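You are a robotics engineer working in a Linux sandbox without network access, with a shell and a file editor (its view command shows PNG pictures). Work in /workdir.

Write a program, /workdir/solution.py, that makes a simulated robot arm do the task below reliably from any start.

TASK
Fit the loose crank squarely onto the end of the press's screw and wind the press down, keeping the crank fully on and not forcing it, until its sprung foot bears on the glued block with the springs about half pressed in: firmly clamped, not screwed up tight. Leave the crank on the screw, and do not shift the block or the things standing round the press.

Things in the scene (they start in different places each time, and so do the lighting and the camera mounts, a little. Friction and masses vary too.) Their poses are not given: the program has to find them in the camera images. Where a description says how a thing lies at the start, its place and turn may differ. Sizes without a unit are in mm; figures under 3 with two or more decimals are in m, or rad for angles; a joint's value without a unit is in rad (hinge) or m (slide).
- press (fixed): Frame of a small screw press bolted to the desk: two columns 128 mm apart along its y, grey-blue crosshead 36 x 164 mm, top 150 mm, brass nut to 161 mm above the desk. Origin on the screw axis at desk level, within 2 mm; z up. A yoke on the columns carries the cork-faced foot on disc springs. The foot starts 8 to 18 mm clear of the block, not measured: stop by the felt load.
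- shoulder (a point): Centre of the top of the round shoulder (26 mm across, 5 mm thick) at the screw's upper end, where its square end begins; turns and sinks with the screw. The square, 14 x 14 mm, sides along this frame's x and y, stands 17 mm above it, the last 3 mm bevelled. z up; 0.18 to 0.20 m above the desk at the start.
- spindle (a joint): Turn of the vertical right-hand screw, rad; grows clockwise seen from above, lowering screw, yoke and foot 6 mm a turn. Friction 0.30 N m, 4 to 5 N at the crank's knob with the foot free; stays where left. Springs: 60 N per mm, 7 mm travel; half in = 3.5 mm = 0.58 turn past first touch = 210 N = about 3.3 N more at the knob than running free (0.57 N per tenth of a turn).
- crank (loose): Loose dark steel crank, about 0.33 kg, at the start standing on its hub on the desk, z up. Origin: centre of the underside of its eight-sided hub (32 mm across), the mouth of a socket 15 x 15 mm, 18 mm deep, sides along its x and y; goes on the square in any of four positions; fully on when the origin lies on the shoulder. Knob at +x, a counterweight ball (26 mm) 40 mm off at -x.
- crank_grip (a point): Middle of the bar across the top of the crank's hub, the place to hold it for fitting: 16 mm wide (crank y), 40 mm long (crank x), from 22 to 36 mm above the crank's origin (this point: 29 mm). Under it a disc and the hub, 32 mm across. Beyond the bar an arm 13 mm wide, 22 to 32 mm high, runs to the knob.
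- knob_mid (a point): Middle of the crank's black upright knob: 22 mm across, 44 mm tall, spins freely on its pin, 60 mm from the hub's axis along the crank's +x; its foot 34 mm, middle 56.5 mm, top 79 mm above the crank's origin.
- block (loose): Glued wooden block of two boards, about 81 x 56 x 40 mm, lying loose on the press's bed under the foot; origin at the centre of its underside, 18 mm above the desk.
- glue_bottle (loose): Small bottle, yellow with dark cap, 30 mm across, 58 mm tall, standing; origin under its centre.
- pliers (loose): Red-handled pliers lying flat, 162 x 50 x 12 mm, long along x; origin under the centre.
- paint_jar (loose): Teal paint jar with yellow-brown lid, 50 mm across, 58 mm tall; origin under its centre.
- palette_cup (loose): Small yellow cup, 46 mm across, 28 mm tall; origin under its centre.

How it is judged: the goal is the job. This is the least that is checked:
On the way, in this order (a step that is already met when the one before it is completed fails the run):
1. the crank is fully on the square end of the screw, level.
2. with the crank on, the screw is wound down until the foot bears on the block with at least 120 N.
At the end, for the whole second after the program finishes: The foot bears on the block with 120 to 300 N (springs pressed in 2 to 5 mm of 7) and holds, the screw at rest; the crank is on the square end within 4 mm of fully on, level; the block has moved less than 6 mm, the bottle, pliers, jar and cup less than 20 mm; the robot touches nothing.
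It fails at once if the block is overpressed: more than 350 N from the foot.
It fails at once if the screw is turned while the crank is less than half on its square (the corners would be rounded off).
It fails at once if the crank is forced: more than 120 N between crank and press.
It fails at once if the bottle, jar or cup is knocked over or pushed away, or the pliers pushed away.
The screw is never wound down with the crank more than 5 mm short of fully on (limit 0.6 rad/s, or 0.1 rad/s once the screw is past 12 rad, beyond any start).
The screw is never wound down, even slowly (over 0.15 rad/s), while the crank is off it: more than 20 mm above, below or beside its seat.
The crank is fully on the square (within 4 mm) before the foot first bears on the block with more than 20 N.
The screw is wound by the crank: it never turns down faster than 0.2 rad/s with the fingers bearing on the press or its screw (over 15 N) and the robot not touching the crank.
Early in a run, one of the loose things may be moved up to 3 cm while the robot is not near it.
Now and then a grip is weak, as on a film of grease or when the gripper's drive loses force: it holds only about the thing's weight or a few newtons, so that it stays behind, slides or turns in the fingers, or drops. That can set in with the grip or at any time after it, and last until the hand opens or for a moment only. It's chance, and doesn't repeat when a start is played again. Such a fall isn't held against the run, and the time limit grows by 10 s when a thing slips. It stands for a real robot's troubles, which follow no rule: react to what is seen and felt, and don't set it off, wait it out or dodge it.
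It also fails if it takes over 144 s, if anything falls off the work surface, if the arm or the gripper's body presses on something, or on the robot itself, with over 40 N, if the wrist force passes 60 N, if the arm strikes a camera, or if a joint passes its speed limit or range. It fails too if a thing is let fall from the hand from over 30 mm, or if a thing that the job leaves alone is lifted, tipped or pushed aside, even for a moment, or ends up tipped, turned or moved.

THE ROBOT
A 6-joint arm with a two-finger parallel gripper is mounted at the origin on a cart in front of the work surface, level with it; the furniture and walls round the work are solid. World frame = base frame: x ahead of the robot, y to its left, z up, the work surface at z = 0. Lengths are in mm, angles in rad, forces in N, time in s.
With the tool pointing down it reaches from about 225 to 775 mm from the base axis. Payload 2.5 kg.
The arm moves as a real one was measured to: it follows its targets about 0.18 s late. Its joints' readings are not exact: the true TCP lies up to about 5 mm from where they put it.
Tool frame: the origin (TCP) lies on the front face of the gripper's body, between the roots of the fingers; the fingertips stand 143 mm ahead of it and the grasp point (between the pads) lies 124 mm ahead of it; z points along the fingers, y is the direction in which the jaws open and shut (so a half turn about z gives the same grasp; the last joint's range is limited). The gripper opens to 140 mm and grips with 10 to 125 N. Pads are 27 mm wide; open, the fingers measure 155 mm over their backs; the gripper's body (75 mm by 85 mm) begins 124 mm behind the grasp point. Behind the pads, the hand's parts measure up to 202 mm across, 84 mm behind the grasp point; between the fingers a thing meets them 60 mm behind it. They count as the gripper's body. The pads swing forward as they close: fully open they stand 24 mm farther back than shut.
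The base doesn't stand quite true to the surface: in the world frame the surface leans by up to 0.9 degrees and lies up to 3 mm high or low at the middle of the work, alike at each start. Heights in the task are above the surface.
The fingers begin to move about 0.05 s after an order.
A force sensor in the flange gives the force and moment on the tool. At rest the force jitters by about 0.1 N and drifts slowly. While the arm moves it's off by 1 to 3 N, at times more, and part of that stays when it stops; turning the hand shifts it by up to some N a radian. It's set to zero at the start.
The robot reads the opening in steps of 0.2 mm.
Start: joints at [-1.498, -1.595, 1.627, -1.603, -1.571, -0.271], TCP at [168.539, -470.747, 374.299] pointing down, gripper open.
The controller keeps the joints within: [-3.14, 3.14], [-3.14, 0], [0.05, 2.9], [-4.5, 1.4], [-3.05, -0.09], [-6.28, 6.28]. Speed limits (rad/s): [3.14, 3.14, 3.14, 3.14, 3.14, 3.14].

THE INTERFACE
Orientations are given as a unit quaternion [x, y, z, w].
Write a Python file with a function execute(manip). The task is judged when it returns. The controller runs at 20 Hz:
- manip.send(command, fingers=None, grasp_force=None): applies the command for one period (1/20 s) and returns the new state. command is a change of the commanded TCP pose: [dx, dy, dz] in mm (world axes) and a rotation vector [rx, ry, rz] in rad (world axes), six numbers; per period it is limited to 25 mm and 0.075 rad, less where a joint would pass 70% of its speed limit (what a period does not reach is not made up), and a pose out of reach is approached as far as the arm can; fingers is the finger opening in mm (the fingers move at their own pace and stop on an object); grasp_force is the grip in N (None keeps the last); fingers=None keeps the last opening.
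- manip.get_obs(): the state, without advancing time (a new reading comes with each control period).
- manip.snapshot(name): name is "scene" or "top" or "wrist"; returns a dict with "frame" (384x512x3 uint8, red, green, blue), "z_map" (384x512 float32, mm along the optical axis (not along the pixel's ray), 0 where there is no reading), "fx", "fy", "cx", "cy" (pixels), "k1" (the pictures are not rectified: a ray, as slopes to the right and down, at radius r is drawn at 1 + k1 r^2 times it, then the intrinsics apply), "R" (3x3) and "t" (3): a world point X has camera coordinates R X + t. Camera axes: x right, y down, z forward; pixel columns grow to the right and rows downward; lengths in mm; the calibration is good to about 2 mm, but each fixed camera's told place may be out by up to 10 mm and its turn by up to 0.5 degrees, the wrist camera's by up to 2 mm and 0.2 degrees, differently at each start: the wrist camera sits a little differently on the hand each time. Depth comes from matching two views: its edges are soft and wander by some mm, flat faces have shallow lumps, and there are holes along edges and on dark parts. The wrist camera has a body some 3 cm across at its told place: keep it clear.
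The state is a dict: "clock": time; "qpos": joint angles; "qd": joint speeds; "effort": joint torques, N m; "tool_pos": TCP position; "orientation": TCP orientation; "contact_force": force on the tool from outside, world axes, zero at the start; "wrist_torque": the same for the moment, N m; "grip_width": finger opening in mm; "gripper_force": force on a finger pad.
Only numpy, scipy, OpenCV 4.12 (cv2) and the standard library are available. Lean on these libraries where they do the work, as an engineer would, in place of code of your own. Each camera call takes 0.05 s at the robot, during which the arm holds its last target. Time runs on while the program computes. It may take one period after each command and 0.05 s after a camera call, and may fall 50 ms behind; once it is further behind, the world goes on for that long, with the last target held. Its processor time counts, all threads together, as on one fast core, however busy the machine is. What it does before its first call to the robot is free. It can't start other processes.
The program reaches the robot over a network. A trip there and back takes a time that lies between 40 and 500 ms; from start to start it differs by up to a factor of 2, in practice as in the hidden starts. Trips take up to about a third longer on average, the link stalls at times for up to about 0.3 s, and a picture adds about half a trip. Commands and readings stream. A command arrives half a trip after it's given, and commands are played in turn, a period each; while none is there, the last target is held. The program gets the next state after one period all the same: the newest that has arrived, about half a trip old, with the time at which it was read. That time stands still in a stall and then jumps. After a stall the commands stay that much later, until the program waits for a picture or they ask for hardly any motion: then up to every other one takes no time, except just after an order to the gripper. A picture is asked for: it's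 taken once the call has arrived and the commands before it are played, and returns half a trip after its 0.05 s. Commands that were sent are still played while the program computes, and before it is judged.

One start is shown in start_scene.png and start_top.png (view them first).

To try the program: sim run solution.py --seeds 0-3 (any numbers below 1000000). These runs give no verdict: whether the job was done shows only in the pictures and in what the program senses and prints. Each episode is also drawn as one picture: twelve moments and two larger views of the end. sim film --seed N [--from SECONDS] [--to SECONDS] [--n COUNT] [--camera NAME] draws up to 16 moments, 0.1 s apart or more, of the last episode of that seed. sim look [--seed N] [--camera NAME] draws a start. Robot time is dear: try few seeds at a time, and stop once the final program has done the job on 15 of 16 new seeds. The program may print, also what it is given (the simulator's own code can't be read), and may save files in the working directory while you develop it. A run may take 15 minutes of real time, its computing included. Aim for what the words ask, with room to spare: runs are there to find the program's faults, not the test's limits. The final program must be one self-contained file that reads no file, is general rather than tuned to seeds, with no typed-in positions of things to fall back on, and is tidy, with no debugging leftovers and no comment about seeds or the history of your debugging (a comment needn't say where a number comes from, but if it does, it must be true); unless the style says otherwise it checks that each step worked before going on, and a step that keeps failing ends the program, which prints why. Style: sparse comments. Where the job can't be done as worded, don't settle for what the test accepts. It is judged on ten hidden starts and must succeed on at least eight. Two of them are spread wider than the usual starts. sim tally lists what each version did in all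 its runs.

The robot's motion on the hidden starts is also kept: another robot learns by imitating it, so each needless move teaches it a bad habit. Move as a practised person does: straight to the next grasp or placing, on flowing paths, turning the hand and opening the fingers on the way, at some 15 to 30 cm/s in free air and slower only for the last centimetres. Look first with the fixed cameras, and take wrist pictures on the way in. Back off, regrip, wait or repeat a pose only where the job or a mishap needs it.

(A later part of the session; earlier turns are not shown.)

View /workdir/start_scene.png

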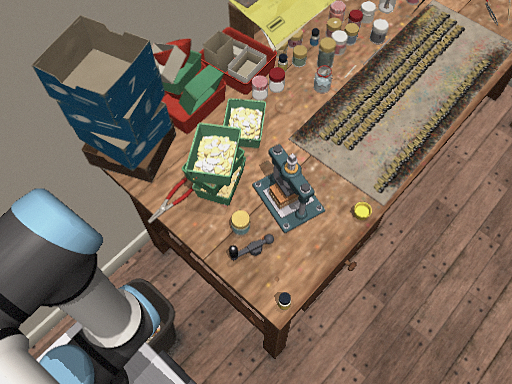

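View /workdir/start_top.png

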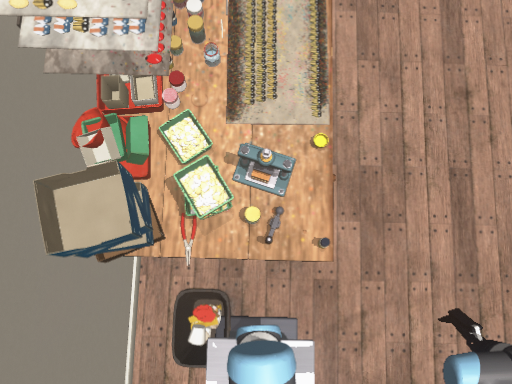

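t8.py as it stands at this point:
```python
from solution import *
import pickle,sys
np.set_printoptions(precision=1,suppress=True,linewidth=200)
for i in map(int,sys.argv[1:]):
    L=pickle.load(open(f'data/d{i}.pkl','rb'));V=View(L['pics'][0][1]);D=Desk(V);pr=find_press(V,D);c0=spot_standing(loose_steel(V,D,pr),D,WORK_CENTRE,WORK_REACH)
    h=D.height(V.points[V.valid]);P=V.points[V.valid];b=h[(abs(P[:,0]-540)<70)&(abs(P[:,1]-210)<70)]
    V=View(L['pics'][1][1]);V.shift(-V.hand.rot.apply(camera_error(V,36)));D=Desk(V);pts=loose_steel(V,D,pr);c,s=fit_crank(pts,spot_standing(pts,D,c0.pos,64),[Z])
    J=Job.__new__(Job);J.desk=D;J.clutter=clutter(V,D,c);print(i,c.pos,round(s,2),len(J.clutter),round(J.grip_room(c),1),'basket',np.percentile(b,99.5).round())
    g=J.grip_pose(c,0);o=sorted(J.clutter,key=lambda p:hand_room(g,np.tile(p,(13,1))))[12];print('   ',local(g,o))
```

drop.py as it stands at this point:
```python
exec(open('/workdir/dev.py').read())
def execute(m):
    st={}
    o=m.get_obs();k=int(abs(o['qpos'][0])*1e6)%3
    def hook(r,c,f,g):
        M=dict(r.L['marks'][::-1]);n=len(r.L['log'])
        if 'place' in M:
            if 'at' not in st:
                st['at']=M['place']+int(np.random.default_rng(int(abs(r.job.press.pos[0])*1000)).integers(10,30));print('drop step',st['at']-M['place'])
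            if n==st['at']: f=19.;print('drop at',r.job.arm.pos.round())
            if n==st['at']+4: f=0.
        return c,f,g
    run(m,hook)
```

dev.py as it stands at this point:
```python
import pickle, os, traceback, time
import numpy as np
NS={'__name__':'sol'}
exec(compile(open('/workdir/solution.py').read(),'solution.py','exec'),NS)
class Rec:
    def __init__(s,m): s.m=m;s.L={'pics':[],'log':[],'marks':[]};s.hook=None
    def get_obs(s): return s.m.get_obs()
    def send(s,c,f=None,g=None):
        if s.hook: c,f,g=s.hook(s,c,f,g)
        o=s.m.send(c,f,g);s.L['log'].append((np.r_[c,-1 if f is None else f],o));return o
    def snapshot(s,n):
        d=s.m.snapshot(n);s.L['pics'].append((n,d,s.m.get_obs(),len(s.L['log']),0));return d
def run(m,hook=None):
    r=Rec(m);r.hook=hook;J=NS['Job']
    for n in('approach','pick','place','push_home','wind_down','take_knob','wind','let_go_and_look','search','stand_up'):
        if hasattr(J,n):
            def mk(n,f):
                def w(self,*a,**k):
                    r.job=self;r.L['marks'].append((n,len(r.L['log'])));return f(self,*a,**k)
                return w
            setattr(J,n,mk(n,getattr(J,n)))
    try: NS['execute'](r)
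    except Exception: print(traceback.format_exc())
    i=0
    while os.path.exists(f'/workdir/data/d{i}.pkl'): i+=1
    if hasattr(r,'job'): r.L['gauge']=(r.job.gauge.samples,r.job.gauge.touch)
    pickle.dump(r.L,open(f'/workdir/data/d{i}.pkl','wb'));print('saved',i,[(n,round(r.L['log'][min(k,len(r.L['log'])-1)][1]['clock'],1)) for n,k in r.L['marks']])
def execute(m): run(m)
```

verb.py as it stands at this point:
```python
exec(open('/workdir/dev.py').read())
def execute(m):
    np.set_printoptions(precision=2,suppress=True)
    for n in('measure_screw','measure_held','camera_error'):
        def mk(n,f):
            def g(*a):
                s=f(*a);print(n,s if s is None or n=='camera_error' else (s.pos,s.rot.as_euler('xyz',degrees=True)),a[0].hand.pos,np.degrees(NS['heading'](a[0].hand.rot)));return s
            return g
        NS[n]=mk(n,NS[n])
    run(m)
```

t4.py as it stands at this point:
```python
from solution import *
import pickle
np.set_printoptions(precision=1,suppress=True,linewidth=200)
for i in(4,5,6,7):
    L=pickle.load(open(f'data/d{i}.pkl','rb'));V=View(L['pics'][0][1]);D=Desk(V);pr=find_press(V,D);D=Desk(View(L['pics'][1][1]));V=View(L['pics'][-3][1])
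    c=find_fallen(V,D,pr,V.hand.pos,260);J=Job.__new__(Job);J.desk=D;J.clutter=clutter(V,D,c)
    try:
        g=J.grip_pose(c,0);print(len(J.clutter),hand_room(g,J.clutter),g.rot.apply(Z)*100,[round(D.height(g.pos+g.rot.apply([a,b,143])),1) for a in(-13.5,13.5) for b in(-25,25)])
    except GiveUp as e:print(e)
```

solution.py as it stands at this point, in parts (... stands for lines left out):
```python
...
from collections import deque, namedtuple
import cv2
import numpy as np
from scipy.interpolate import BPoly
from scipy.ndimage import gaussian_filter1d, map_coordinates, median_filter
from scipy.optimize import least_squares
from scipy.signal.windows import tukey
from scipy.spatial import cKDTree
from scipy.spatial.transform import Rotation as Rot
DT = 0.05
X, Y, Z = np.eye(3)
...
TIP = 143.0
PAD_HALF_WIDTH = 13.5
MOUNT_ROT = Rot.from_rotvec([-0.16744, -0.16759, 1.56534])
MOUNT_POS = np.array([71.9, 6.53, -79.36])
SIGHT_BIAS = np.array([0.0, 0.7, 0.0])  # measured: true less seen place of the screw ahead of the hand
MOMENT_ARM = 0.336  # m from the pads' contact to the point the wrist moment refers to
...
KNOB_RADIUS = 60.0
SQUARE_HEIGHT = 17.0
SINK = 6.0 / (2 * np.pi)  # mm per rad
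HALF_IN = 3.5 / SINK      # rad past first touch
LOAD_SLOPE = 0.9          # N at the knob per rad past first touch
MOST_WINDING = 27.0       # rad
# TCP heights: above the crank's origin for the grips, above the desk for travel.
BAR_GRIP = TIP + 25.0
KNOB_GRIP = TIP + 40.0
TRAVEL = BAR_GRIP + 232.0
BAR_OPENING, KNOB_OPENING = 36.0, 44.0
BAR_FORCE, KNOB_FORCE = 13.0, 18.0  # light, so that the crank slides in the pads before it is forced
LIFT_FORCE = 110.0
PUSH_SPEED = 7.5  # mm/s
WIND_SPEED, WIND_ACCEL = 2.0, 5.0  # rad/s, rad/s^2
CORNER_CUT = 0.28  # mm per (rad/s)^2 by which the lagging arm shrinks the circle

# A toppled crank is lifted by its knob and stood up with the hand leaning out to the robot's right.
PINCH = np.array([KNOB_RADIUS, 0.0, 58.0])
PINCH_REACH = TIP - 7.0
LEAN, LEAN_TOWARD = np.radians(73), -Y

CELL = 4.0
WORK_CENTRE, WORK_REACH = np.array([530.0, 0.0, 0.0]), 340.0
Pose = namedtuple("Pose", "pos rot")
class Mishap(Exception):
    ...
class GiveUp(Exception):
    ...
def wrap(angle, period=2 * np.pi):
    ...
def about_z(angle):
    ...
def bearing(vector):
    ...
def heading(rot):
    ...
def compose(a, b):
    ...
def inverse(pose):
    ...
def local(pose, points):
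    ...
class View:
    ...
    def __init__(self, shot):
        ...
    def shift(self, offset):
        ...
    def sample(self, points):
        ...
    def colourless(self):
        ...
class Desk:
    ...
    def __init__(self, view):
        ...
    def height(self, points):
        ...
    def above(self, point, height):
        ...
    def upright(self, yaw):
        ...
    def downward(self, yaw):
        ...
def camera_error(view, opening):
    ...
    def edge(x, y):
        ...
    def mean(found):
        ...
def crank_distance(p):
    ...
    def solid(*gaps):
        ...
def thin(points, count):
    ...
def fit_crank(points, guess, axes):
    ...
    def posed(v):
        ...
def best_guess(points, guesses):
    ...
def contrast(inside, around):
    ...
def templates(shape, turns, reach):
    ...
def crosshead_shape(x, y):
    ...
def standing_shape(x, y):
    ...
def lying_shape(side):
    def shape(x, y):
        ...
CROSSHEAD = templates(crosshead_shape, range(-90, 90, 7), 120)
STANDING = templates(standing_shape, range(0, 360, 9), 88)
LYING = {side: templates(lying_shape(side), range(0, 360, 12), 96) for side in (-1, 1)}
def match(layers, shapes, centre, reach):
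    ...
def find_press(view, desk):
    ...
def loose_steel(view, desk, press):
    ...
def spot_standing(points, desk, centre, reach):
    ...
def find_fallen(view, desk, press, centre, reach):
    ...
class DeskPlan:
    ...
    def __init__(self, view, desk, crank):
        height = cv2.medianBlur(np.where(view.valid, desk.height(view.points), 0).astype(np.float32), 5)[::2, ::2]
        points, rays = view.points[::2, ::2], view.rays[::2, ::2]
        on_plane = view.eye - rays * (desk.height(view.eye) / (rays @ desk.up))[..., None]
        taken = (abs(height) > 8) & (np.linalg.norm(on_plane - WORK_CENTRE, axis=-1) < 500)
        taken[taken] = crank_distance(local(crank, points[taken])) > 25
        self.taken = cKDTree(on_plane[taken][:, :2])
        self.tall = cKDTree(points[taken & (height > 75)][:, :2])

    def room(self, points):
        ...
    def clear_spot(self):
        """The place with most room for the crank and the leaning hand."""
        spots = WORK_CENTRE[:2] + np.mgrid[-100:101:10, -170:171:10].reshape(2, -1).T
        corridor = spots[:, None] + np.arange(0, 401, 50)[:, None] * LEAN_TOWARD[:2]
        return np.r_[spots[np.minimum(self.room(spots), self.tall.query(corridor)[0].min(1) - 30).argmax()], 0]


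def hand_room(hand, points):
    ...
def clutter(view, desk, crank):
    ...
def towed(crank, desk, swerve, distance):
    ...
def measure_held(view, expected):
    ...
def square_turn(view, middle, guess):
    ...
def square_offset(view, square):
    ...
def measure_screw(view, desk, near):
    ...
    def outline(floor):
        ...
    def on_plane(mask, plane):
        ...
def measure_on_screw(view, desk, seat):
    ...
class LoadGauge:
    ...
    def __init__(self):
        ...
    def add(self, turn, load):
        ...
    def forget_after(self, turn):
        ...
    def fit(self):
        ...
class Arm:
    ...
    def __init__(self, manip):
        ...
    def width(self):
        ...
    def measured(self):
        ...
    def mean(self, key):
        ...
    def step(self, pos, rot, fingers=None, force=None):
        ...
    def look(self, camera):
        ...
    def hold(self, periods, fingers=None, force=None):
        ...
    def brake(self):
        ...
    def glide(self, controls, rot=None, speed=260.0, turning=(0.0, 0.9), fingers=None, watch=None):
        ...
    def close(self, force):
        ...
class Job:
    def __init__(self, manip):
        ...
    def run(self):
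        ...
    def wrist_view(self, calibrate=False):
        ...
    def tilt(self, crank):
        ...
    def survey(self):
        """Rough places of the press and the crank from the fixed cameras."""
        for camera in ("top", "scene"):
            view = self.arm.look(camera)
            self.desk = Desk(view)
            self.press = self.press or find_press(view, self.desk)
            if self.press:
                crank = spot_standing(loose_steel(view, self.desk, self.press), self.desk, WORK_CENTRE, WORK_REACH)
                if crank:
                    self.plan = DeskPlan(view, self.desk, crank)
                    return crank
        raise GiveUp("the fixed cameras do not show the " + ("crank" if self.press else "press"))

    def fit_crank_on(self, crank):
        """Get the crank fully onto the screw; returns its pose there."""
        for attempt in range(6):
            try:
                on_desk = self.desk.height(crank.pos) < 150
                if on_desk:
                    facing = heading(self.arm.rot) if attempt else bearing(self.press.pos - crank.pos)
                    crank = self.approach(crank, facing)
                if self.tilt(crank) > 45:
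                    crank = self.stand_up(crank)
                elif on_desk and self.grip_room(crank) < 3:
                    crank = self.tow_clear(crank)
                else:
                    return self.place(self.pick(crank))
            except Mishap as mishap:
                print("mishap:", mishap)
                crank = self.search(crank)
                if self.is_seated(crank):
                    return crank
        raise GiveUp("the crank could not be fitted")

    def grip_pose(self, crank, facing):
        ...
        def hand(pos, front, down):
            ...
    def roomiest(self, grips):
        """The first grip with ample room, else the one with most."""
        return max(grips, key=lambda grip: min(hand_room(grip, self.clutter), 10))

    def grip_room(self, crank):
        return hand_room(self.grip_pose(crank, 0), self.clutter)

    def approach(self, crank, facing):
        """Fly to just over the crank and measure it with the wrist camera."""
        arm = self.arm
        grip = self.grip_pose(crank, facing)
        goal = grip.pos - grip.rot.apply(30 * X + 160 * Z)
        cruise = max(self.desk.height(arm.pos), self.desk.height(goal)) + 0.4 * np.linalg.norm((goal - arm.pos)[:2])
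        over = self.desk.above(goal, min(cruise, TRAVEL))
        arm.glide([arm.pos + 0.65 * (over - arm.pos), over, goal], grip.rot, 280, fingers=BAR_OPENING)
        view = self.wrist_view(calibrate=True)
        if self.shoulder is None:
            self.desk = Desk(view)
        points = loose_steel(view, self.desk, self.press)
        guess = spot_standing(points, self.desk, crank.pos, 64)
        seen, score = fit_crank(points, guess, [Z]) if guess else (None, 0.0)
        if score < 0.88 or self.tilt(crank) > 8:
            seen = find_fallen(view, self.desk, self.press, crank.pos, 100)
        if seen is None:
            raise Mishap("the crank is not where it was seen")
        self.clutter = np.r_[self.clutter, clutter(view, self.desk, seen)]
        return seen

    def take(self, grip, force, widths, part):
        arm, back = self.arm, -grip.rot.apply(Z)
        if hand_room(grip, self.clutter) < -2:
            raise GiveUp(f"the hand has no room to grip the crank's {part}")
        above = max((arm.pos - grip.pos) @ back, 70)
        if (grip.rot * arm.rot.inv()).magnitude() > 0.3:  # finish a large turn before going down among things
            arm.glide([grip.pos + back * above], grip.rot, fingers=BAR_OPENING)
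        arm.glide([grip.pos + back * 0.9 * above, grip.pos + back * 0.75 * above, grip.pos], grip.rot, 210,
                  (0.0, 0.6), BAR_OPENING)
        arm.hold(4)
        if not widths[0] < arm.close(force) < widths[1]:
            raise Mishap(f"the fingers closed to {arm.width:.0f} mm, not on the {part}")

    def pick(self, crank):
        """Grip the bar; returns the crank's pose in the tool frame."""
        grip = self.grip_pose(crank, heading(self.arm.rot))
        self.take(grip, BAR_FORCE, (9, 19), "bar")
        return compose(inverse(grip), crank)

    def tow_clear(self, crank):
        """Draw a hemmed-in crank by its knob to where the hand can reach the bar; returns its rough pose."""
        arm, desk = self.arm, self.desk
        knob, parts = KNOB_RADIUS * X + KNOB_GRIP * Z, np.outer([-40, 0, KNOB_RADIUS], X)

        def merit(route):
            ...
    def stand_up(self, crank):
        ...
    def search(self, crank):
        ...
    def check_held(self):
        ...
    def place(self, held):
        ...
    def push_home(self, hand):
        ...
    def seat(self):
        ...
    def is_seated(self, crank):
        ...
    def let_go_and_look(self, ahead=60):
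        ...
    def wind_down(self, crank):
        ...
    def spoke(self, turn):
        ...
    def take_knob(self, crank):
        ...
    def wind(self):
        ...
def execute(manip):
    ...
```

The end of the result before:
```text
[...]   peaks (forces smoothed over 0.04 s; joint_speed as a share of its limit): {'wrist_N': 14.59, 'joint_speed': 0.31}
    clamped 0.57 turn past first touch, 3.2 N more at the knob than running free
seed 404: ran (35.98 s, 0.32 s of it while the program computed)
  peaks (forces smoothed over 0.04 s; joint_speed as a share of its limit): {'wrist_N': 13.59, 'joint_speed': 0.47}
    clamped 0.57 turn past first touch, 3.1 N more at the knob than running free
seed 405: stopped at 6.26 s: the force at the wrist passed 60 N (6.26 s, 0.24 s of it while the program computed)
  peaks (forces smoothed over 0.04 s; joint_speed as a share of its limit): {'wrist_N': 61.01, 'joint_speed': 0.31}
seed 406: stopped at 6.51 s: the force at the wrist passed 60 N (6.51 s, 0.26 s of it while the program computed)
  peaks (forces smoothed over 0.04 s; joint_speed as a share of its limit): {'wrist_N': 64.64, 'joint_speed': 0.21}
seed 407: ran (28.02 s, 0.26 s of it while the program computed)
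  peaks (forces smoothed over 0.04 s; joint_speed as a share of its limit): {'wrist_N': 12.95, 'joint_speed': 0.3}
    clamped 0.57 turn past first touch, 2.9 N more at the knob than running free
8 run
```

```bash
cd /workdir; cat > verb.py <<'E'
exec(open('/workdir/dev.py').read())
def execute(m):
    np.set_printoptions(precision=2,suppress=True)
    f=NS['fit_crank']
    def g(*a):
        s=f(*a);print('fit',s[0].pos,s[0].rot.as_euler('xyz',degrees=True),round(s[1],3));return s
    NS['fit_crank']=g
    def hook(r,c,f,g):
        if len(r.L['pics'])==2 and not hasattr(r,'sv'):
            r.sv=1;pickle.dump(r.L,open(f'/workdir/data/d{100+int(abs(r.job.press.pos[1]))}.pkl','wb'));print('saved',100+int(abs(r.job.press.pos[1])),r.job.camera_error,r.job.desk.up,r.job.desk.offset,flush=True)
        if len(r.L['pics'])==2 and len(r.L['log'])%2==0:
            o=r.L['log'][-1][1];print(round(o['clock'],2),r.job.arm.pos,o['tool_pos'],o['contact_force'],o['grip_width'],f,flush=True)
        return c,f,g
    run(m,hook)
E
sim run verb.py --seeds 405,406 | cut -c1-170; sim film --seed 405 --from 4.2 --to 6.26 --n 6 --camera wrist; sim film --seed 406 --from 4.5 --to 6.5 --n 6 --camera wrist
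```

```text
seed 405: stopped at 6.30 s: the force at the wrist passed 60 N (6.3 s, 0.25 s of it while the program computed)
  peaks (forces smoothed over 0.04 s; joint_speed as a share of its limit): {'wrist_N': 60.31, 'joint_speed': 0.31}
  printed:
    fit [ 528.12 -123.42   -2.4 ] [  0.37  -0.04 -87.97] 0.975
    saved 184 [1.65 2.2  0.  ] [-0.01  0.    1.  ] -5.771672236945233
    3.61 [ 525.82 -165.72  327.21] [ 481.91 -203.77  375.26] [ 0.87 -3.09 -0.33] 36.0 36.0
    4.48 [ 525.82 -164.92  326.9 ] [ 525.8  -165.73  327.3 ] [ 1.14 -2.91  0.06] 36.0 None
    4.58 [ 525.85 -161.18  325.38] [ 525.81 -165.72  327.25] [ 1.31 -2.73 -0.19] 36.0 None
    4.68 [ 525.91 -153.25  321.49] [ 525.81 -165.72  327.22] [ 1.06 -2.85 -0.02] 36.0 None
    4.79 [ 526.01 -142.15  313.2 ] [ 525.81 -165.72  327.22] [ 1.03 -2.86 -0.08] 36.0 None
    4.89 [ 526.14 -132.48  298.35] [ 525.82 -165.67  327.2 ] [ 1.14 -2.86  0.03] 36.0 None
    4.97 [ 526.29 -127.33  279.54] [ 525.83 -165.29  327.05] [ 0.91 -2.91 -0.49] 36.0 None
    5.07 [ 526.42 -125.02  260.04] [ 525.86 -163.2   326.18] [ 1.22 -3.42 -0.27] 36.0 None
    5.19 [ 526.55 -123.98  240.43] [ 525.94 -157.13  323.26] [ 1.87 -2.68  0.34] 36.0 None
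    5.31 [ 526.68 -123.53  220.79] [ 526.15 -147.18  316.1 ] [ 2.13 -2.85  0.78] 36.0 None
    5.41 [ 526.81 -123.36  201.78] [ 526.39 -138.1   304.4 ] [ 2.01 -2.41  1.05] 36.0 None
    5.49 [ 526.91 -123.33  185.69] [ 526.57 -132.34  291.18] [ 2.92 -1.55  0.65] 36.0 None
    5.59 [ 526.98 -123.32  174.26] [ 526.76 -127.98  273.06] [ 2.09 -2.58  1.17] 36.0 None
    5.67 [ 527.02 -123.33  167.95] [ 526.87 -126.08  258.8 ] [ 1.54 -2.35 -0.33] 36.0 None
    5.77 [ 527.04 -123.33  165.77] [ 527.01 -124.67  239.41] [ 2.2  -3.24 -0.65] 36.0 None
    5.88 [ 527.04 -123.33  165.6 ] [ 527.12 -123.96  218.47] [ 1.95 -2.23 -0.71] 36.0 None
    5.88 [ 527.04 -123.33  165.6 ] [ 527.12 -123.96  218.47] [ 1.95 -2.23 -0.71] 36.0 None
    6.1 [ 527.04 -123.33  165.6 ] [ 527.09 -123.46  182.82] [ 1.15 -2.15 -1.09] 36.0 None
seed 406: stopped at 6.52 s: the force at the wrist passed 60 N (6.52 s, 0.26 s of it while the program computed)
  peaks (forces smoothed over 0.04 s; joint_speed as a share of its limit): {'wrist_N': 65.72, 'joint_speed': 0.21}
  printed:
    fit [504.9   -6.28  -2.82] [-0.13 -0.32 47.82] 0.964
    saved 204 [2.6  2.65 0.  ] [-0.01 -0.    1.  ] -5.167729615965038
    3.47 [481.38 -27.09 331.18] [ 415.22 -122.95  385.07] [-1.36 -1.63  0.73] 36.0 36.0
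    4.57 [481.97 -26.55 330.73] [481.38 -27.1  331.21] [-1.52 -2.11  0.45] 36.0 None
    4.72 [484.68 -24.08 328.48] [481.38 -27.09 331.19] [-1.25 -1.94  0.25] 36.0 None
    4.83 [490.03 -19.18 322.6 ] [481.38 -27.09 331.18] [-1.39 -1.91  0.4 ] 36.0 None
    4.92 [496.11 -13.63 310.61] [481.39 -27.09 331.18] [-1.42 -1.83  0.31] 36.0 None
    5.03 [500.07 -10.04 292.91] [481.38 -27.09 331.18] [-1.44 -2.14  0.15] 36.0 None
    5.12 [502.    -8.32 273.05] [481.38 -27.09 331.18] [-1.41 -2.1   0.17] 36.0 None
    5.22 [502.93  -7.51 253.01] [481.58 -26.92 331.04] [-1.14 -1.81  0.41] 36.0 None
    5.32 [503.41  -7.12 232.94] [482.58 -26.03 330.29] [-1.68 -2.23  1.66] 36.0 None
    5.33 [503.67  -6.92 212.91] [482.74 -25.89 330.16] [-1.39 -2.38  1.2 ] 36.0 None
    5.36 [503.82  -6.82 194.37] [483.51 -25.21 329.52] [-2.   -3.09  0.69] 36.0 None
    5.46 [503.91  -6.77 179.76] [487.25 -21.9  325.61] [-1.74 -2.82  0.6 ] 36.0 None
    5.72 [503.96  -6.75 170.4 ] [495.9  -14.15 309.57] [-1.59 -2.72  1.13] 36.0 None
    5.83 [503.99  -6.74 166.1 ] [499.72 -10.84 291.63] [-1.56 -2.    1.24] 36.0 None
    5.93 [503.99  -6.73 165.18] [501.83  -9.03 273.07] [-0.96 -1.89  0.81] 36.0 None
    6.04 [503.99  -6.73 165.18] [503.12  -7.94 251.84] [-1.66 -2.06  0.3 ] 36.0 None
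    6.14 [503.99  -6.73 165.18] [503.76  -7.42 231.94] [ 0.03 -1.73  0.67] 36.0 0.0
    6.24 [503.99  -6.73 165.18] [504.07  -7.15 212.46] [-0.45 -2.47  0.98] 36.0 None
seed 405 drawn, picture: /workdir/pics/film_70_405.png
seed 406 drawn, picture: /workdir/pics/film_70_406.png
2 run
picture: /workdir/pics/part_9_405.png
picture: /workdir/pics/part_10_406.png
```

```bash
cd /workdir; python3 - <<'E'
import cv2,numpy as np
a=[cv2.imread(f'pics/part_{k}.png') for k in('9_405','10_406')];cv2.imwrite('pics/a.png',np.vstack(a))
E
python3 t8.py 184 204
```

View /workdir/pics/a.png

```text
184 [ 528.1 -123.4   -2.4] 0.98 5185 60.6 basket 163.0
    [ -44.  -127.6   20.8]
204 [504.9  -6.3  -2.8] 0.96 3891 56.9 basket 159.0
    [101.1 -38.   -4.4]
```

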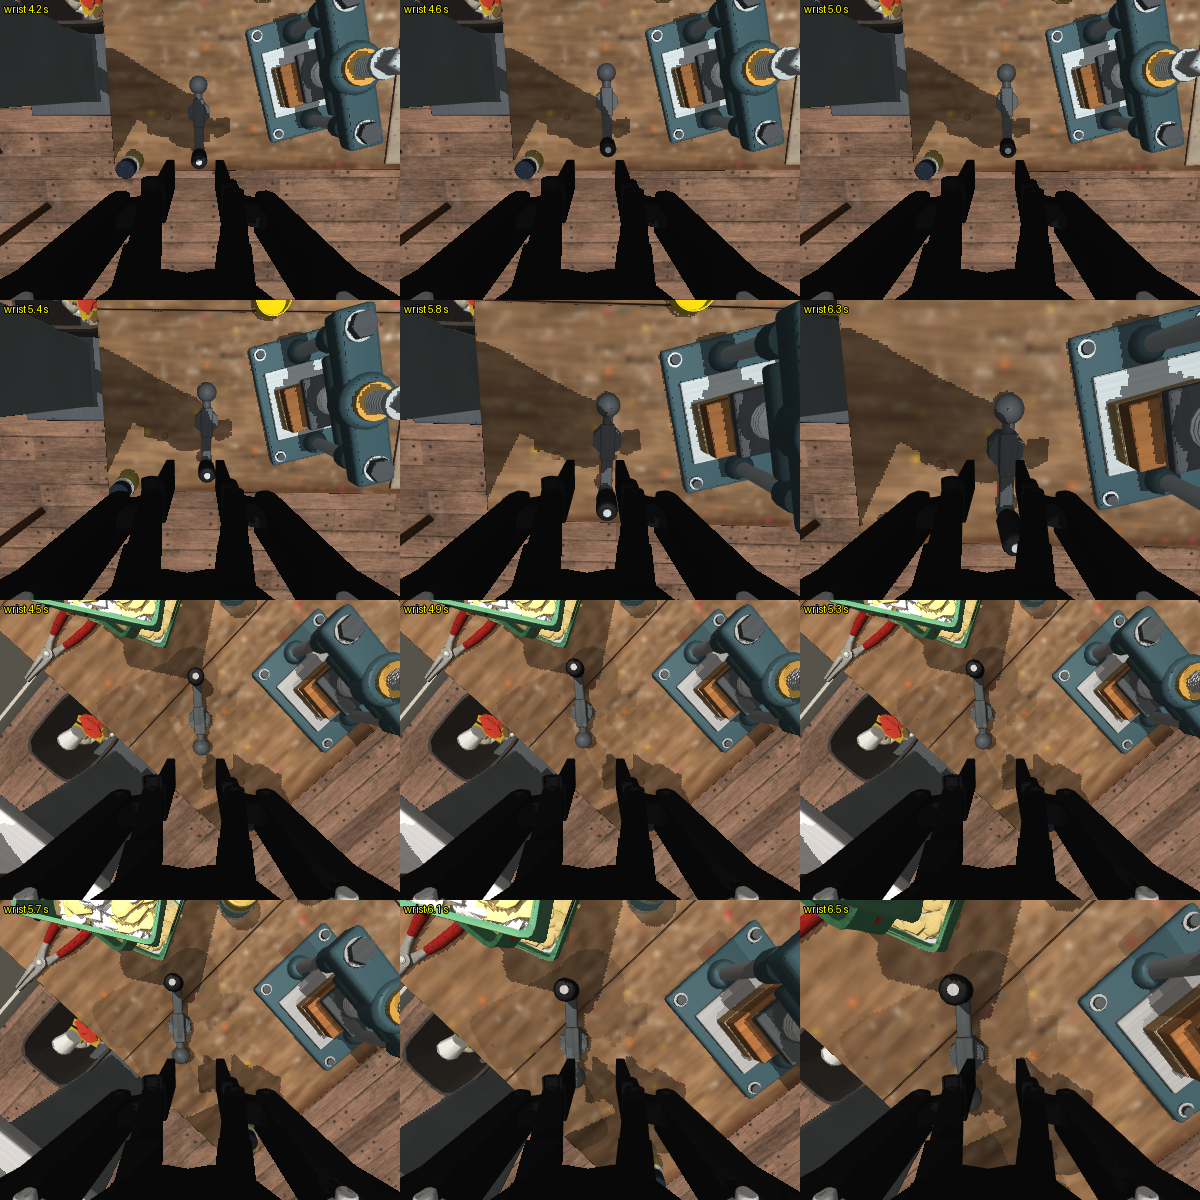

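```bash
cd /workdir; python3 - <<'E'
s=open('solution.py').read()
def rep(a,b,n=1):
    global s
    assert s.count(a)==n,(a,s.count(a))
    s=s.replace(a,b)
def between(a,b,new):
    global s
    i=s.index(a);j=s.index(b,i);s=s[:i]+new+s[j:]
rep('''        self.tall = cKDTree(points[taken & (height > 75)][:, :2])
''','''        self.tall = points[taken & (height > 75)]
''')
rep('''        return np.r_[spots[np.minimum(self.room(spots), self.tall.query(corridor)[0].min(1) - 30).argmax()], 0]
''','''        leaning_room = cKDTree(self.tall[:, :2]).query(corridor)[0].min(1) - 30
        return np.r_[spots[np.minimum(self.room(spots), leaning_room).argmax()], 0]
''')
rep('''            view = self.arm.look(camera)
            self.desk = Desk(view)
            self.press''','''            view = self.arm.look(camera)
            view.shift(Z * Desk(view).height(WORK_CENTRE))  # the desk's level is surer than the camera's place
            self.desk = Desk(view)
            self.press''')
rep("elif on_desk and self.grip_room(crank) < 3:","elif on_desk and self.grip_room(crank) < LEAST_ROOM:")
rep("PUSH_SPEED =","LEAST_ROOM = 3.0  # mm beside the hand for a grip on the bar\nPUSH_SPEED =")
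between("    def approach(","    def take(self",'''    def approach(self, crank, facing):
        """Fly to just over the crank and measure it; beside anything tall, look from higher up first."""
        back = 30
        if hand_room(self.viewpoint(crank, facing, back, 80), self.plan.tall) < 28:
            crank, back = self.look_at(crank, facing, back, 160), 0
            if self.tilt(crank) < 45 and self.grip_room(crank) < LEAST_ROOM:
                return crank
            facing = heading(self.arm.rot)
        return self.look_at(crank, facing, back, 80)

    def viewpoint(self, crank, facing, back, height):
        return compose(self.grip_pose(crank, facing), Pose(-back * X - height * Z, Rot.identity()))

    def look_at(self, crank, facing, back, height):
        arm = self.arm
        for last_try in (False, True):
            goal = self.viewpoint(crank, facing, back, height)
            level = max(self.desk.height(arm.pos), self.desk.height(goal.pos))
            over = self.desk.above(goal.pos, min(level + 0.4 * np.linalg.norm((goal.pos - arm.pos)[:2]), TRAVEL))
            arm.glide([arm.pos + 0.65 * (over - arm.pos), over, goal.pos], goal.rot, 280, fingers=BAR_OPENING)
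            view = self.wrist_view(calibrate=True)
            if self.shoulder is None:
                self.desk = Desk(view)
            points = loose_steel(view, self.desk, self.press)
            guess = spot_standing(points, self.desk, crank.pos, 64)
            seen, score = fit_crank(points, guess, [Z]) if guess else (None, 0.0)
            if self.tilt(crank) > 8 or (score < 0.88 and last_try):
                seen = find_fallen(view, self.desk, self.press, crank.pos, 100)
            elif score < 0.88:
                seen = None
            if seen:
                self.clutter = np.r_[self.clutter, clutter(view, self.desk, seen)]
                return seen
            # It may have shifted and be half hidden by a finger: centre on the part that shows.
            shifts = np.mgrid[-40:41:8, -40:41:8, 0:1].reshape(3, -1).T
            crank = best_guess(points, [Pose(crank.pos + shift, crank.rot) for shift in shifts])
            if last_try or len(points) < 200 or hand_room(self.viewpoint(crank, facing, back, height), self.plan.tall) < 20:
                raise Mishap("the crank is not where it was seen")

''')
rep('''        if hand_room(grip, self.clutter) < -2:
            raise''','''        room = hand_room(grip, self.clutter)
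        if room < -2:
            raise''')
rep('''        arm.glide([grip.pos + back * 0.9 * above, grip.pos + back * 0.75 * above, grip.pos], grip.rot, 210,
                  (0.0, 0.6), BAR_OPENING)
''','''        arm.glide([grip.pos + back * 0.9 * above, grip.pos + back * 0.75 * above, grip.pos], grip.rot, 180,
                  (0.0, 0.6), BAR_OPENING + np.clip(2 * (room - 18), 0, 12))
''')
open('solution.py','w').write(s)
E
cat > t9.py <<'E'
from solution import *
import pickle
np.set_printoptions(precision=1,suppress=True,linewidth=200)
for i in [0,1,2,3,4,5,6,7,11,12,13,14,15,16,17,20,21,184,204]:
    L=pickle.load(open(f'data/d{i}.pkl','rb'))
    class M:
        def get_obs(s):return L['log'][0][1]
        def snapshot(s,n):return L['pics'][0][1]
    J=Job(M());c=J.survey();print(i,c.pos,round(hand_room(J.viewpoint(c,bearing(J.press.pos-c.pos),30,80),J.plan.tall)),J.plan.clear_spot())
E
python3 t9.py;  sim run solution.py --seeds 303,304,405,406 | grep -v -e drawn -e printed
```

```text
0 [494.  -56.    0.3] 70 [470. -20.   0.]
1 [ 434. -128.   -1.] 151 [ 550. -130.    0.]
2 [478.   72.    0.3] 63 [510. -50.   0.]
3 [494.  -48.   -0.2] 96 [ 540. -140.    0.]
4 [490.  -36.   -0.8] 77 [480. -30.   0.]
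5 [470.  -32.   -0.3] 72 [ 530. -110.    0.]
6 [446.  108.    1.4] 50 [470. -50.   0.]
7 [486.  -24.   -0.2] 122 [ 590. -140.    0.]
11 [ 574. -148.   -0.] 73 [480. -10.   0.]
12 [526.  -56.   -0.8] 104 [440. -70.   0.]
13 [ 454.  -156.    -0.9] 142 [450.  30.   0.]
14 [ 530.  -164.    -1.1] 118 [ 500. -120.    0.]
15 [454.  28.   1.] 51 [470. -50.   0.]
16 [430.  -68.   -0.2] 69 [440. -30.   0.]
17 [510.  -36.   -0.4] 98 [460.  30.   0.]
20 [442.  -80.   -1.3] 94 [460. -20.   0.]
21 [466.  136.    0.9] 31 [500. -40.   0.]
184 [ 526.  -136.     0.1] 82 [500. -90.   0.]
204 [502.  -4.   0.] 97 [510. -70.   0.]
seed 303: ran (35.21 s, 0.33 s of it while the program computed)
  peaks (forces smoothed over 0.04 s; joint_speed as a share of its limit): {'wrist_N': 10.83, 'joint_speed': 0.47}
    clamped 0.57 turn past first touch, 2.9 N more at the knob than running free
seed 304: ran (30.22 s, 0.23 s of it while the program computed)
  peaks (forces smoothed over 0.04 s; joint_speed as a share of its limit): {'wrist_N': 13.56, 'joint_speed': 0.28}
    clamped 0.55 turn past first touch, 3.1 N more at the knob than running free
seed 405: ran (27.89 s, 0.25 s of it while the program computed)
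  peaks (forces smoothed over 0.04 s; joint_speed as a share of its limit): {'wrist_N': 12.55, 'joint_speed': 0.3}
    clamped 0.57 turn past first touch, 3.1 N more at the knob than running free
seed 406: ran (32.27 s, 0.23 s of it while the program computed)
  peaks (forces smoothed over 0.04 s; joint_speed as a share of its limit): {'wrist_N': 12.41, 'joint_speed': 0.21}
    clamped 0.57 turn past first touch, 2.9 N more at the knob than running free
4 run
```

```bash
cd /workdir; sed -i 's/self.plan.tall) < 28:/self.plan.tall) < 40:/' solution.py; sim run drop.py --seeds 5 | grep -v -e drawn -e printed; sim run solution.py --seeds 500-507 | grep -v -e drawn -e printed
```

```text
seed 5: ran (62.6 s, 1.26 s of it while the program computed)
  peaks (forces smoothed over 0.04 s; joint_speed as a share of its limit): {'wrist_N': 12.33, 'joint_speed': 0.47}
    drop step 28
    drop at [485.  11. 357.]
    mishap: the crank slipped out of the fingers
    clamped 0.57 turn past first touch, 3.0 N more at the knob than running free
    saved 22 [('approach', 0.7), ('approach', 10.4), ('pick', 11.7), ('place', 13.7), ('search', 15.9), ('approach', 18.6), ('stand_up', 24.2), ('approach', 36.1), ('pick', 37.7), ('place', 40.2), ('push_home', 42.5), ('wind_down', 47.5), ('take_knob', 47.7), ('wind', 49.4), ('let_go_and_look', 59.2)]
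1 run
seed 500: ran (39.3 s, 0.41 s of it while the program computed)
  peaks (forces smoothed over 0.04 s; joint_speed as a share of its limit): {'wrist_N': 15.92, 'joint_speed': 0.25}
    mishap: the crank slipped out of the fingers
    clamped 0.56 turn past first touch, 2.9 N more at the knob than running free
seed 501: ran (29.48 s, 0.23 s of it while the program computed)
  peaks (forces smoothed over 0.04 s; joint_speed as a share of its limit): {'wrist_N': 9.16, 'joint_speed': 0.31}
    clamped 0.56 turn past first touch, 3.1 N more at the knob than running free
seed 502: ran (28.55 s, 0.23 s of it while the program computed)
  peaks (forces smoothed over 0.04 s; joint_speed as a share of its limit): {'wrist_N': 9.44, 'joint_speed': 0.32}
    clamped 0.56 turn past first touch, 3.0 N more at the knob than running free
seed 503: ran (26.5 s, 0.25 s of it while the program computed)
  peaks (forces smoothed over 0.04 s; joint_speed as a share of its limit): {'wrist_N': 15.74, 'joint_speed': 0.22}
    clamped 0.56 turn past first touch, 2.8 N more at the knob than running free
seed 504: ran (32.22 s, 0.24 s of it while the program computed)
  peaks (forces smoothed over 0.04 s; joint_speed as a share of its limit): {'wrist_N': 12.07, 'joint_speed': 0.22}
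    clamped 0.57 turn past first touch, 3.1 N more at the knob than running free
seed 505: ran (30.01 s, 0.24 s of it while the program computed)
  peaks (forces smoothed over 0.04 s; joint_speed as a share of its limit): {'wrist_N': 10.98, 'joint_speed': 0.3}
    clamped 0.57 turn past first touch, 2.8 N more at the knob than running free
seed 506: ran (26.9 s, 0.22 s of it while the program computed)
  peaks (forces smoothed over 0.04 s; joint_speed as a share of its limit): {'wrist_N': 14.88, 'joint_speed': 0.22}
    clamped 0.57 turn past first touch, 3.0 N more at the knob than running free
seed 507: ran (40.11 s, 0.36 s of it while the program computed)
  peaks (forces smoothed over 0.04 s; joint_speed as a share of its limit): {'wrist_N': 12.7, 'joint_speed': 0.22}
    mishap: the crank slipped out of the fingers
    mishap: the crank slipped out of the fingers
    clamped 0.56 turn past first touch, 2.9 N more at the knob than running free
8 run
```

```bash
cd /workdir; sim film --seed 507 --from 5 --to 19 --n 16 --camera wrist; sim run dev.py --seeds 500,507 | grep -v -e drawn -e printed
```

View /workdir/pics/part_11_507.png

```text
picture: /workdir/pics/part_11_507.png
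seed 500: ran (31.94 s, 0.39 s of it while the program computed)
  peaks (forces smoothed over 0.04 s; joint_speed as a share of its limit): {'wrist_N': 15.66, 'joint_speed': 0.25}
    clamped 0.55 turn past first touch, 2.8 N more at the knob than running free
    saved 24 [('approach', 0.8), ('pick', 6.4), ('place', 8.6), ('push_home', 11.2), ('wind_down', 17.3), ('take_knob', 17.4), ('wind', 19.3), ('let_go_and_look', 28.4)]
seed 507: ran (29.79 s, 0.4 s of it while the program computed)
  peaks (forces smoothed over 0.04 s; joint_speed as a share of its limit): {'wrist_N': 12.74, 'joint_speed': 0.22}
    clamped 0.56 turn past first touch, 2.9 N more at the knob than running free
    saved 23 [('approach', 0.6), ('pick', 4.2), ('place', 6.4), ('push_home', 8.7), ('wind_down', 13.9), ('take_knob', 14.1), ('wind', 15.6), ('let_go_and_look', 26.1)]
2 run
```

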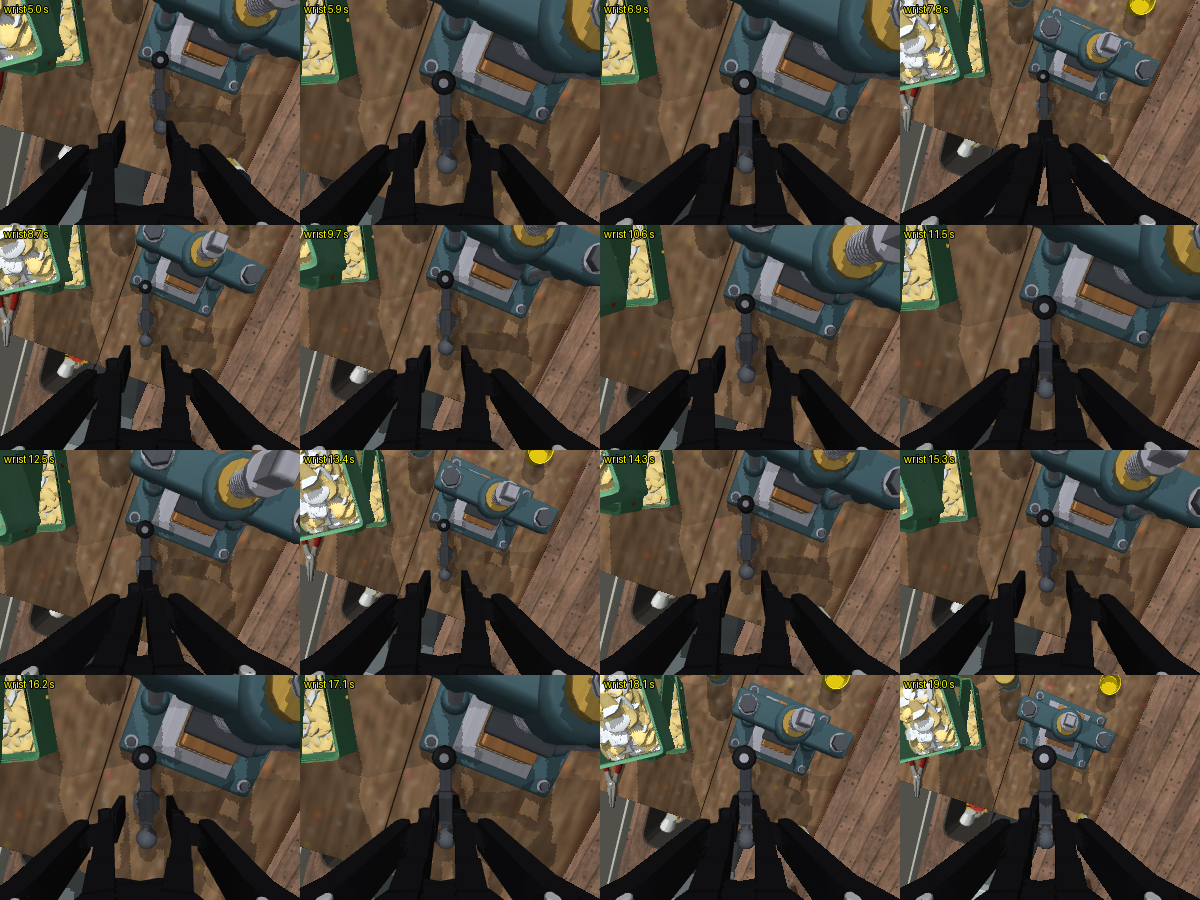

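```bash
cd /workdir; sim run solution.py --seeds 508-515 | grep -v -e drawn -e printed; sim tally; ls -t pics | head -20
```

```text
seed 508: ran (30.94 s, 0.23 s of it while the program computed)
  peaks (forces smoothed over 0.04 s; joint_speed as a share of its limit): {'wrist_N': 20.3, 'joint_speed': 0.27}
    clamped 0.58 turn past first touch, 3.0 N more at the knob than running free
seed 509: ran (28.89 s, 0.23 s of it while the program computed)
  peaks (forces smoothed over 0.04 s; joint_speed as a share of its limit): {'wrist_N': 8.6, 'joint_speed': 0.32}
    clamped 0.57 turn past first touch, 3.1 N more at the knob than running free
seed 510: ran (30.14 s, 0.25 s of it while the program computed)
  peaks (forces smoothed over 0.04 s; joint_speed as a share of its limit): {'wrist_N': 9.72, 'joint_speed': 0.28}
    clamped 0.58 turn past first touch, 3.1 N more at the knob than running free
seed 511: ran (29.42 s, 0.3 s of it while the program computed)
  peaks (forces smoothed over 0.04 s; joint_speed as a share of its limit): {'wrist_N': 14.95, 'joint_speed': 0.22}
    clamped 0.58 turn past first touch, 3.1 N more at the knob than running free
seed 512: stopped at 7.27 s: the force at the wrist passed 60 N (7.27 s, 0.26 s of it while the program computed)
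  peaks (forces smoothed over 0.04 s; joint_speed as a share of its limit): {'wrist_N': 62.15, 'joint_speed': 0.4}
seed 513: ran (30.28 s, 0.23 s of it while the program computed)
  peaks (forces smoothed over 0.04 s; joint_speed as a share of its limit): {'wrist_N': 14.78, 'joint_speed': 0.28}
    clamped 0.59 turn past first touch, 2.9 N more at the knob than running free
seed 514: ran (38.88 s, 0.4 s of it while the program computed)
  peaks (forces smoothed over 0.04 s; joint_speed as a share of its limit): {'wrist_N': 10.33, 'joint_speed': 0.27}
    mishap: the crank slipped out of the fingers
    clamped 0.57 turn past first touch, 2.9 N more at the knob than running free
seed 515: ran (38.66 s, 0.31 s of it while the program computed)
  peaks (forces smoothed over 0.04 s; joint_speed as a share of its limit): {'wrist_N': 9.57, 'joint_speed': 0.28}
    mishap: the crank slipped out of the fingers
    clamped 0.56 turn past first touch, 2.9 N more at the knob than running free
8 run
versions 1-6: 22 runs
version 7, slipB.py: 2 runs, on seeds 25-26; peak wrist force 15 N, highest fall 8 mm, largest shift of a thing to be left alone 0 mm
version 8, block.py: 1 runs, on seeds 30; peak wrist force 20 N, highest fall 0 mm, largest shift of a thing to be left alone 0 mm
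version 9, solution.py: 8 runs, on seeds 100-107; peak wrist force 23 N, highest fall 0 mm, largest shift of a thing to be left alone 0 mm
version 10, verb.py: 1 runs, on seeds 106; peak wrist force 21 N, highest fall 0 mm, largest shift of a thing to be left alone 0 mm
version 11, solution.py: 17 runs, on seeds 106,200-215; peak wrist force 59 N, highest fall 0 mm, largest shift of a thing to be left alone 0 mm
version 12, slid.py: 2 runs, on seeds 211-212; peak wrist force 57 N, highest fall 0 mm, largest shift of a thing to be left alone 0 mm
version 13, slid.py: 2 runs, on seeds 211-212; peak wrist force 35 N, highest fall 0 mm, largest shift of a thing to be left alone 0 mm
version 14, solution.py: 8 runs, on seeds 300-307; peak wrist force 69 N, highest fall 0 mm, largest shift of a thing to be left alone 0 mm
version 15, solution.py: 8 runs, on seeds 400-407; peak wrist force 65 N, highest fall 0 mm, largest shift of a thing to be left alone 0 mm
version 16, verb.py: 2 runs, on seeds 405-406; peak wrist force 66 N, highest fall 0 mm, largest shift of a thing to be left alone 0 mm
version 17, solution.py: 4 runs, on seeds 303-304,405-406; peak wrist force 14 N, highest fall 0 mm, largest shift of a thing to be left alone 0 mm
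version 18, solution.py as it stands: 16 runs, on seeds 500-515; peak wrist force 62 N, highest fall 0 mm, largest shift of a thing to be left alone 0 mm
film_93_515.png
film_93_514.png
film_93_513.png
film_93_512.png
film_93_511.png
film_93_510.png
film_93_509.png
film_93_508.png
film_85_507.png
film_85_500.png
part_11_507.png
film_83_507.png
film_83_506.png
film_83_505.png
film_83_504.png
film_83_503.png
film_83_502.png
film_83_501.png
film_83_500.png
film_75_5.png
```

```bash
cd /workdir; sim film --seed 512 --from 4.2 --to 7.27 --n 12 --camera wrist
```

View /workdir/pics/part_12_512.png

```text
picture: /workdir/pics/part_12_512.png
```

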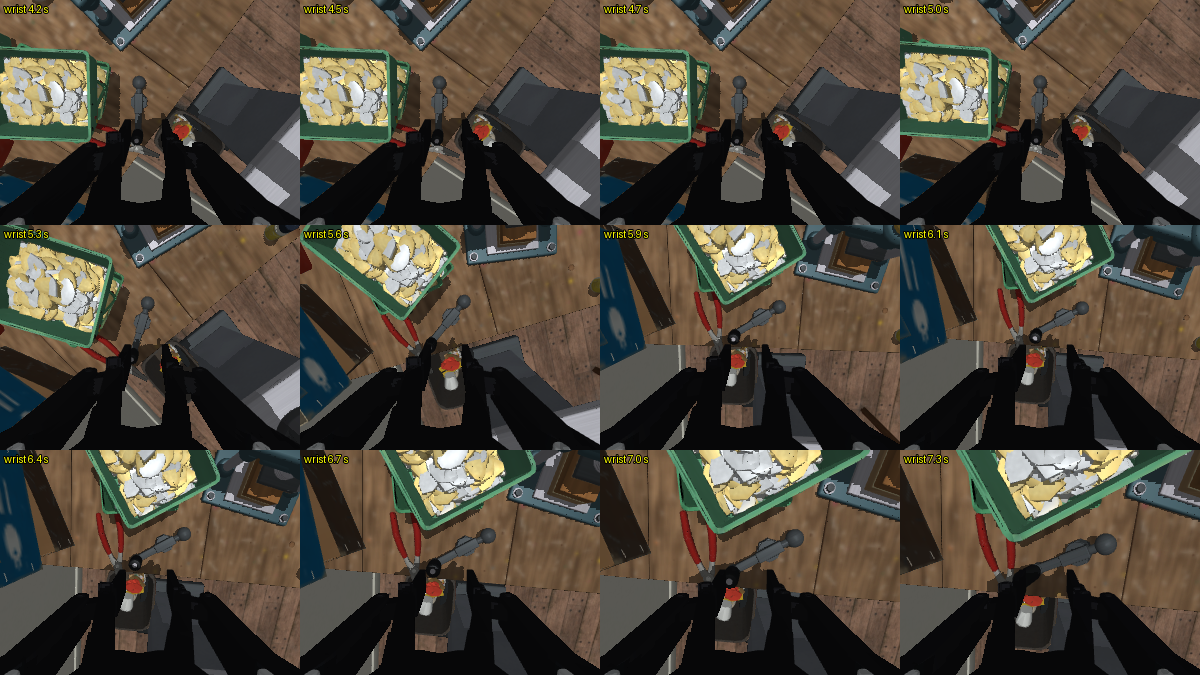

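```bash
cd /workdir; cp solution.py old2.py; python3 - <<'E'
s=open('solution.py').read()
def rep(a,b,n=1):
    global s
    assert s.count(a)==n,(a,s.count(a))
    s=s.replace(a,b)
def between(a,b,new):
    global s
    i=s.index(a);j=s.index(b,i);s=s[:i]+new+s[j:]
rep("# A toppled crank is lifted",'''# Places to look at the crank from, in the frame of the grip on it.
CLOSE_LOOKS = np.array([[-30, 0, -80], [-45, 15, -72], [-45, -15, -72], [-45, 30, -72], [-45, -30, -72]], float)
HIGH_LOOK = np.array([-30.0, 0.0, -160.0])

# A toppled crank is lifted''')
between("    def approach(","        for last_try",'''    def approach(self, crank, facing):
        """Fly to just over the crank and measure it; hard by anything tall, look from higher up first."""
        def room(look, points):
            return hand_room(self.viewpoint(crank, facing, look), points)

        look = max(CLOSE_LOOKS, key=lambda look: min(room(look, self.plan.tall), 40))
        if room(look, self.plan.tall) < 40:
            crank = self.look_at(crank, facing, HIGH_LOOK)
            facing = heading(self.arm.rot)
            look = max(CLOSE_LOOKS, key=lambda look: min(room(look, self.plan.tall) + 15, room(look, self.clutter), 15))
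            if room(look, self.clutter) < 4:
                return crank
        return self.look_at(crank, facing, look)

    def viewpoint(self, crank, facing, look):
        return compose(self.grip_pose(crank, facing), Pose(look, Rot.identity()))

    def look_at(self, crank, facing, look):
        arm = self.arm
''')
rep("self.viewpoint(crank, facing, back, height)","self.viewpoint(crank, facing, look)",2)
rep('''            arm.glide([grip.pos + back * above], grip.rot, fingers=BAR_OPENING)
''','''            above = max(above, 90)
            arm.glide([grip.pos + back * above], grip.rot, turning=(0.15, 1.0), fingers=BAR_OPENING)
''')
rep("if (grip.rot * arm.rot.inv()).magnitude() > 0.3:","if (grip.rot * arm.rot.inv()).magnitude() > 0.4:")
open('solution.py','w').write(s)
E
sim run dev.py --seeds 512,303,5 | grep -v -e drawn -e printed
```

```text
seed 512: stopped at 8.30 s: the arm or the gripper's body pressed on something with over 40 N (gripper body/arm wrist3 on carton_b2_c3) (8.3 s, 0.3 s of it while the program computed)
  peaks (forces smoothed over 0.04 s; joint_speed as a share of its limit): {'wrist_N': 58.32, 'joint_speed': 0.26}
seed 303: ran (35.68 s, 0.5 s of it while the program computed)
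  peaks (forces smoothed over 0.04 s; joint_speed as a share of its limit): {'wrist_N': 8.91, 'joint_speed': 0.47}
    clamped 0.56 turn past first touch, 3.0 N more at the knob than running free
    saved 25 [('approach', 0.7), ('approach', 11.2), ('pick', 12.4), ('place', 14.5), ('push_home', 17.1), ('wind_down', 22.1), ('take_knob', 22.3), ('wind', 23.9), ('let_go_and_look', 32.2)]
seed 5: ran (52.22 s, 1.08 s of it while the program computed)
  peaks (forces smoothed over 0.04 s; joint_speed as a share of its limit): {'wrist_N': 24.24, 'joint_speed': 0.48}
    mishap: the fingers closed to 0 mm, not on the knob
    clamped 0.57 turn past first touch, 3.1 N more at the knob than running free
    saved 26 [('approach', 0.8), ('search', 8.5), ('approach', 11.6), ('stand_up', 13.8), ('approach', 25.6), ('pick', 27.2), ('place', 29.8), ('push_home', 32.2), ('wind_down', 37.2), ('take_knob', 37.5), ('wind', 39.1), ('let_go_and_look', 48.9)]
3 run
```

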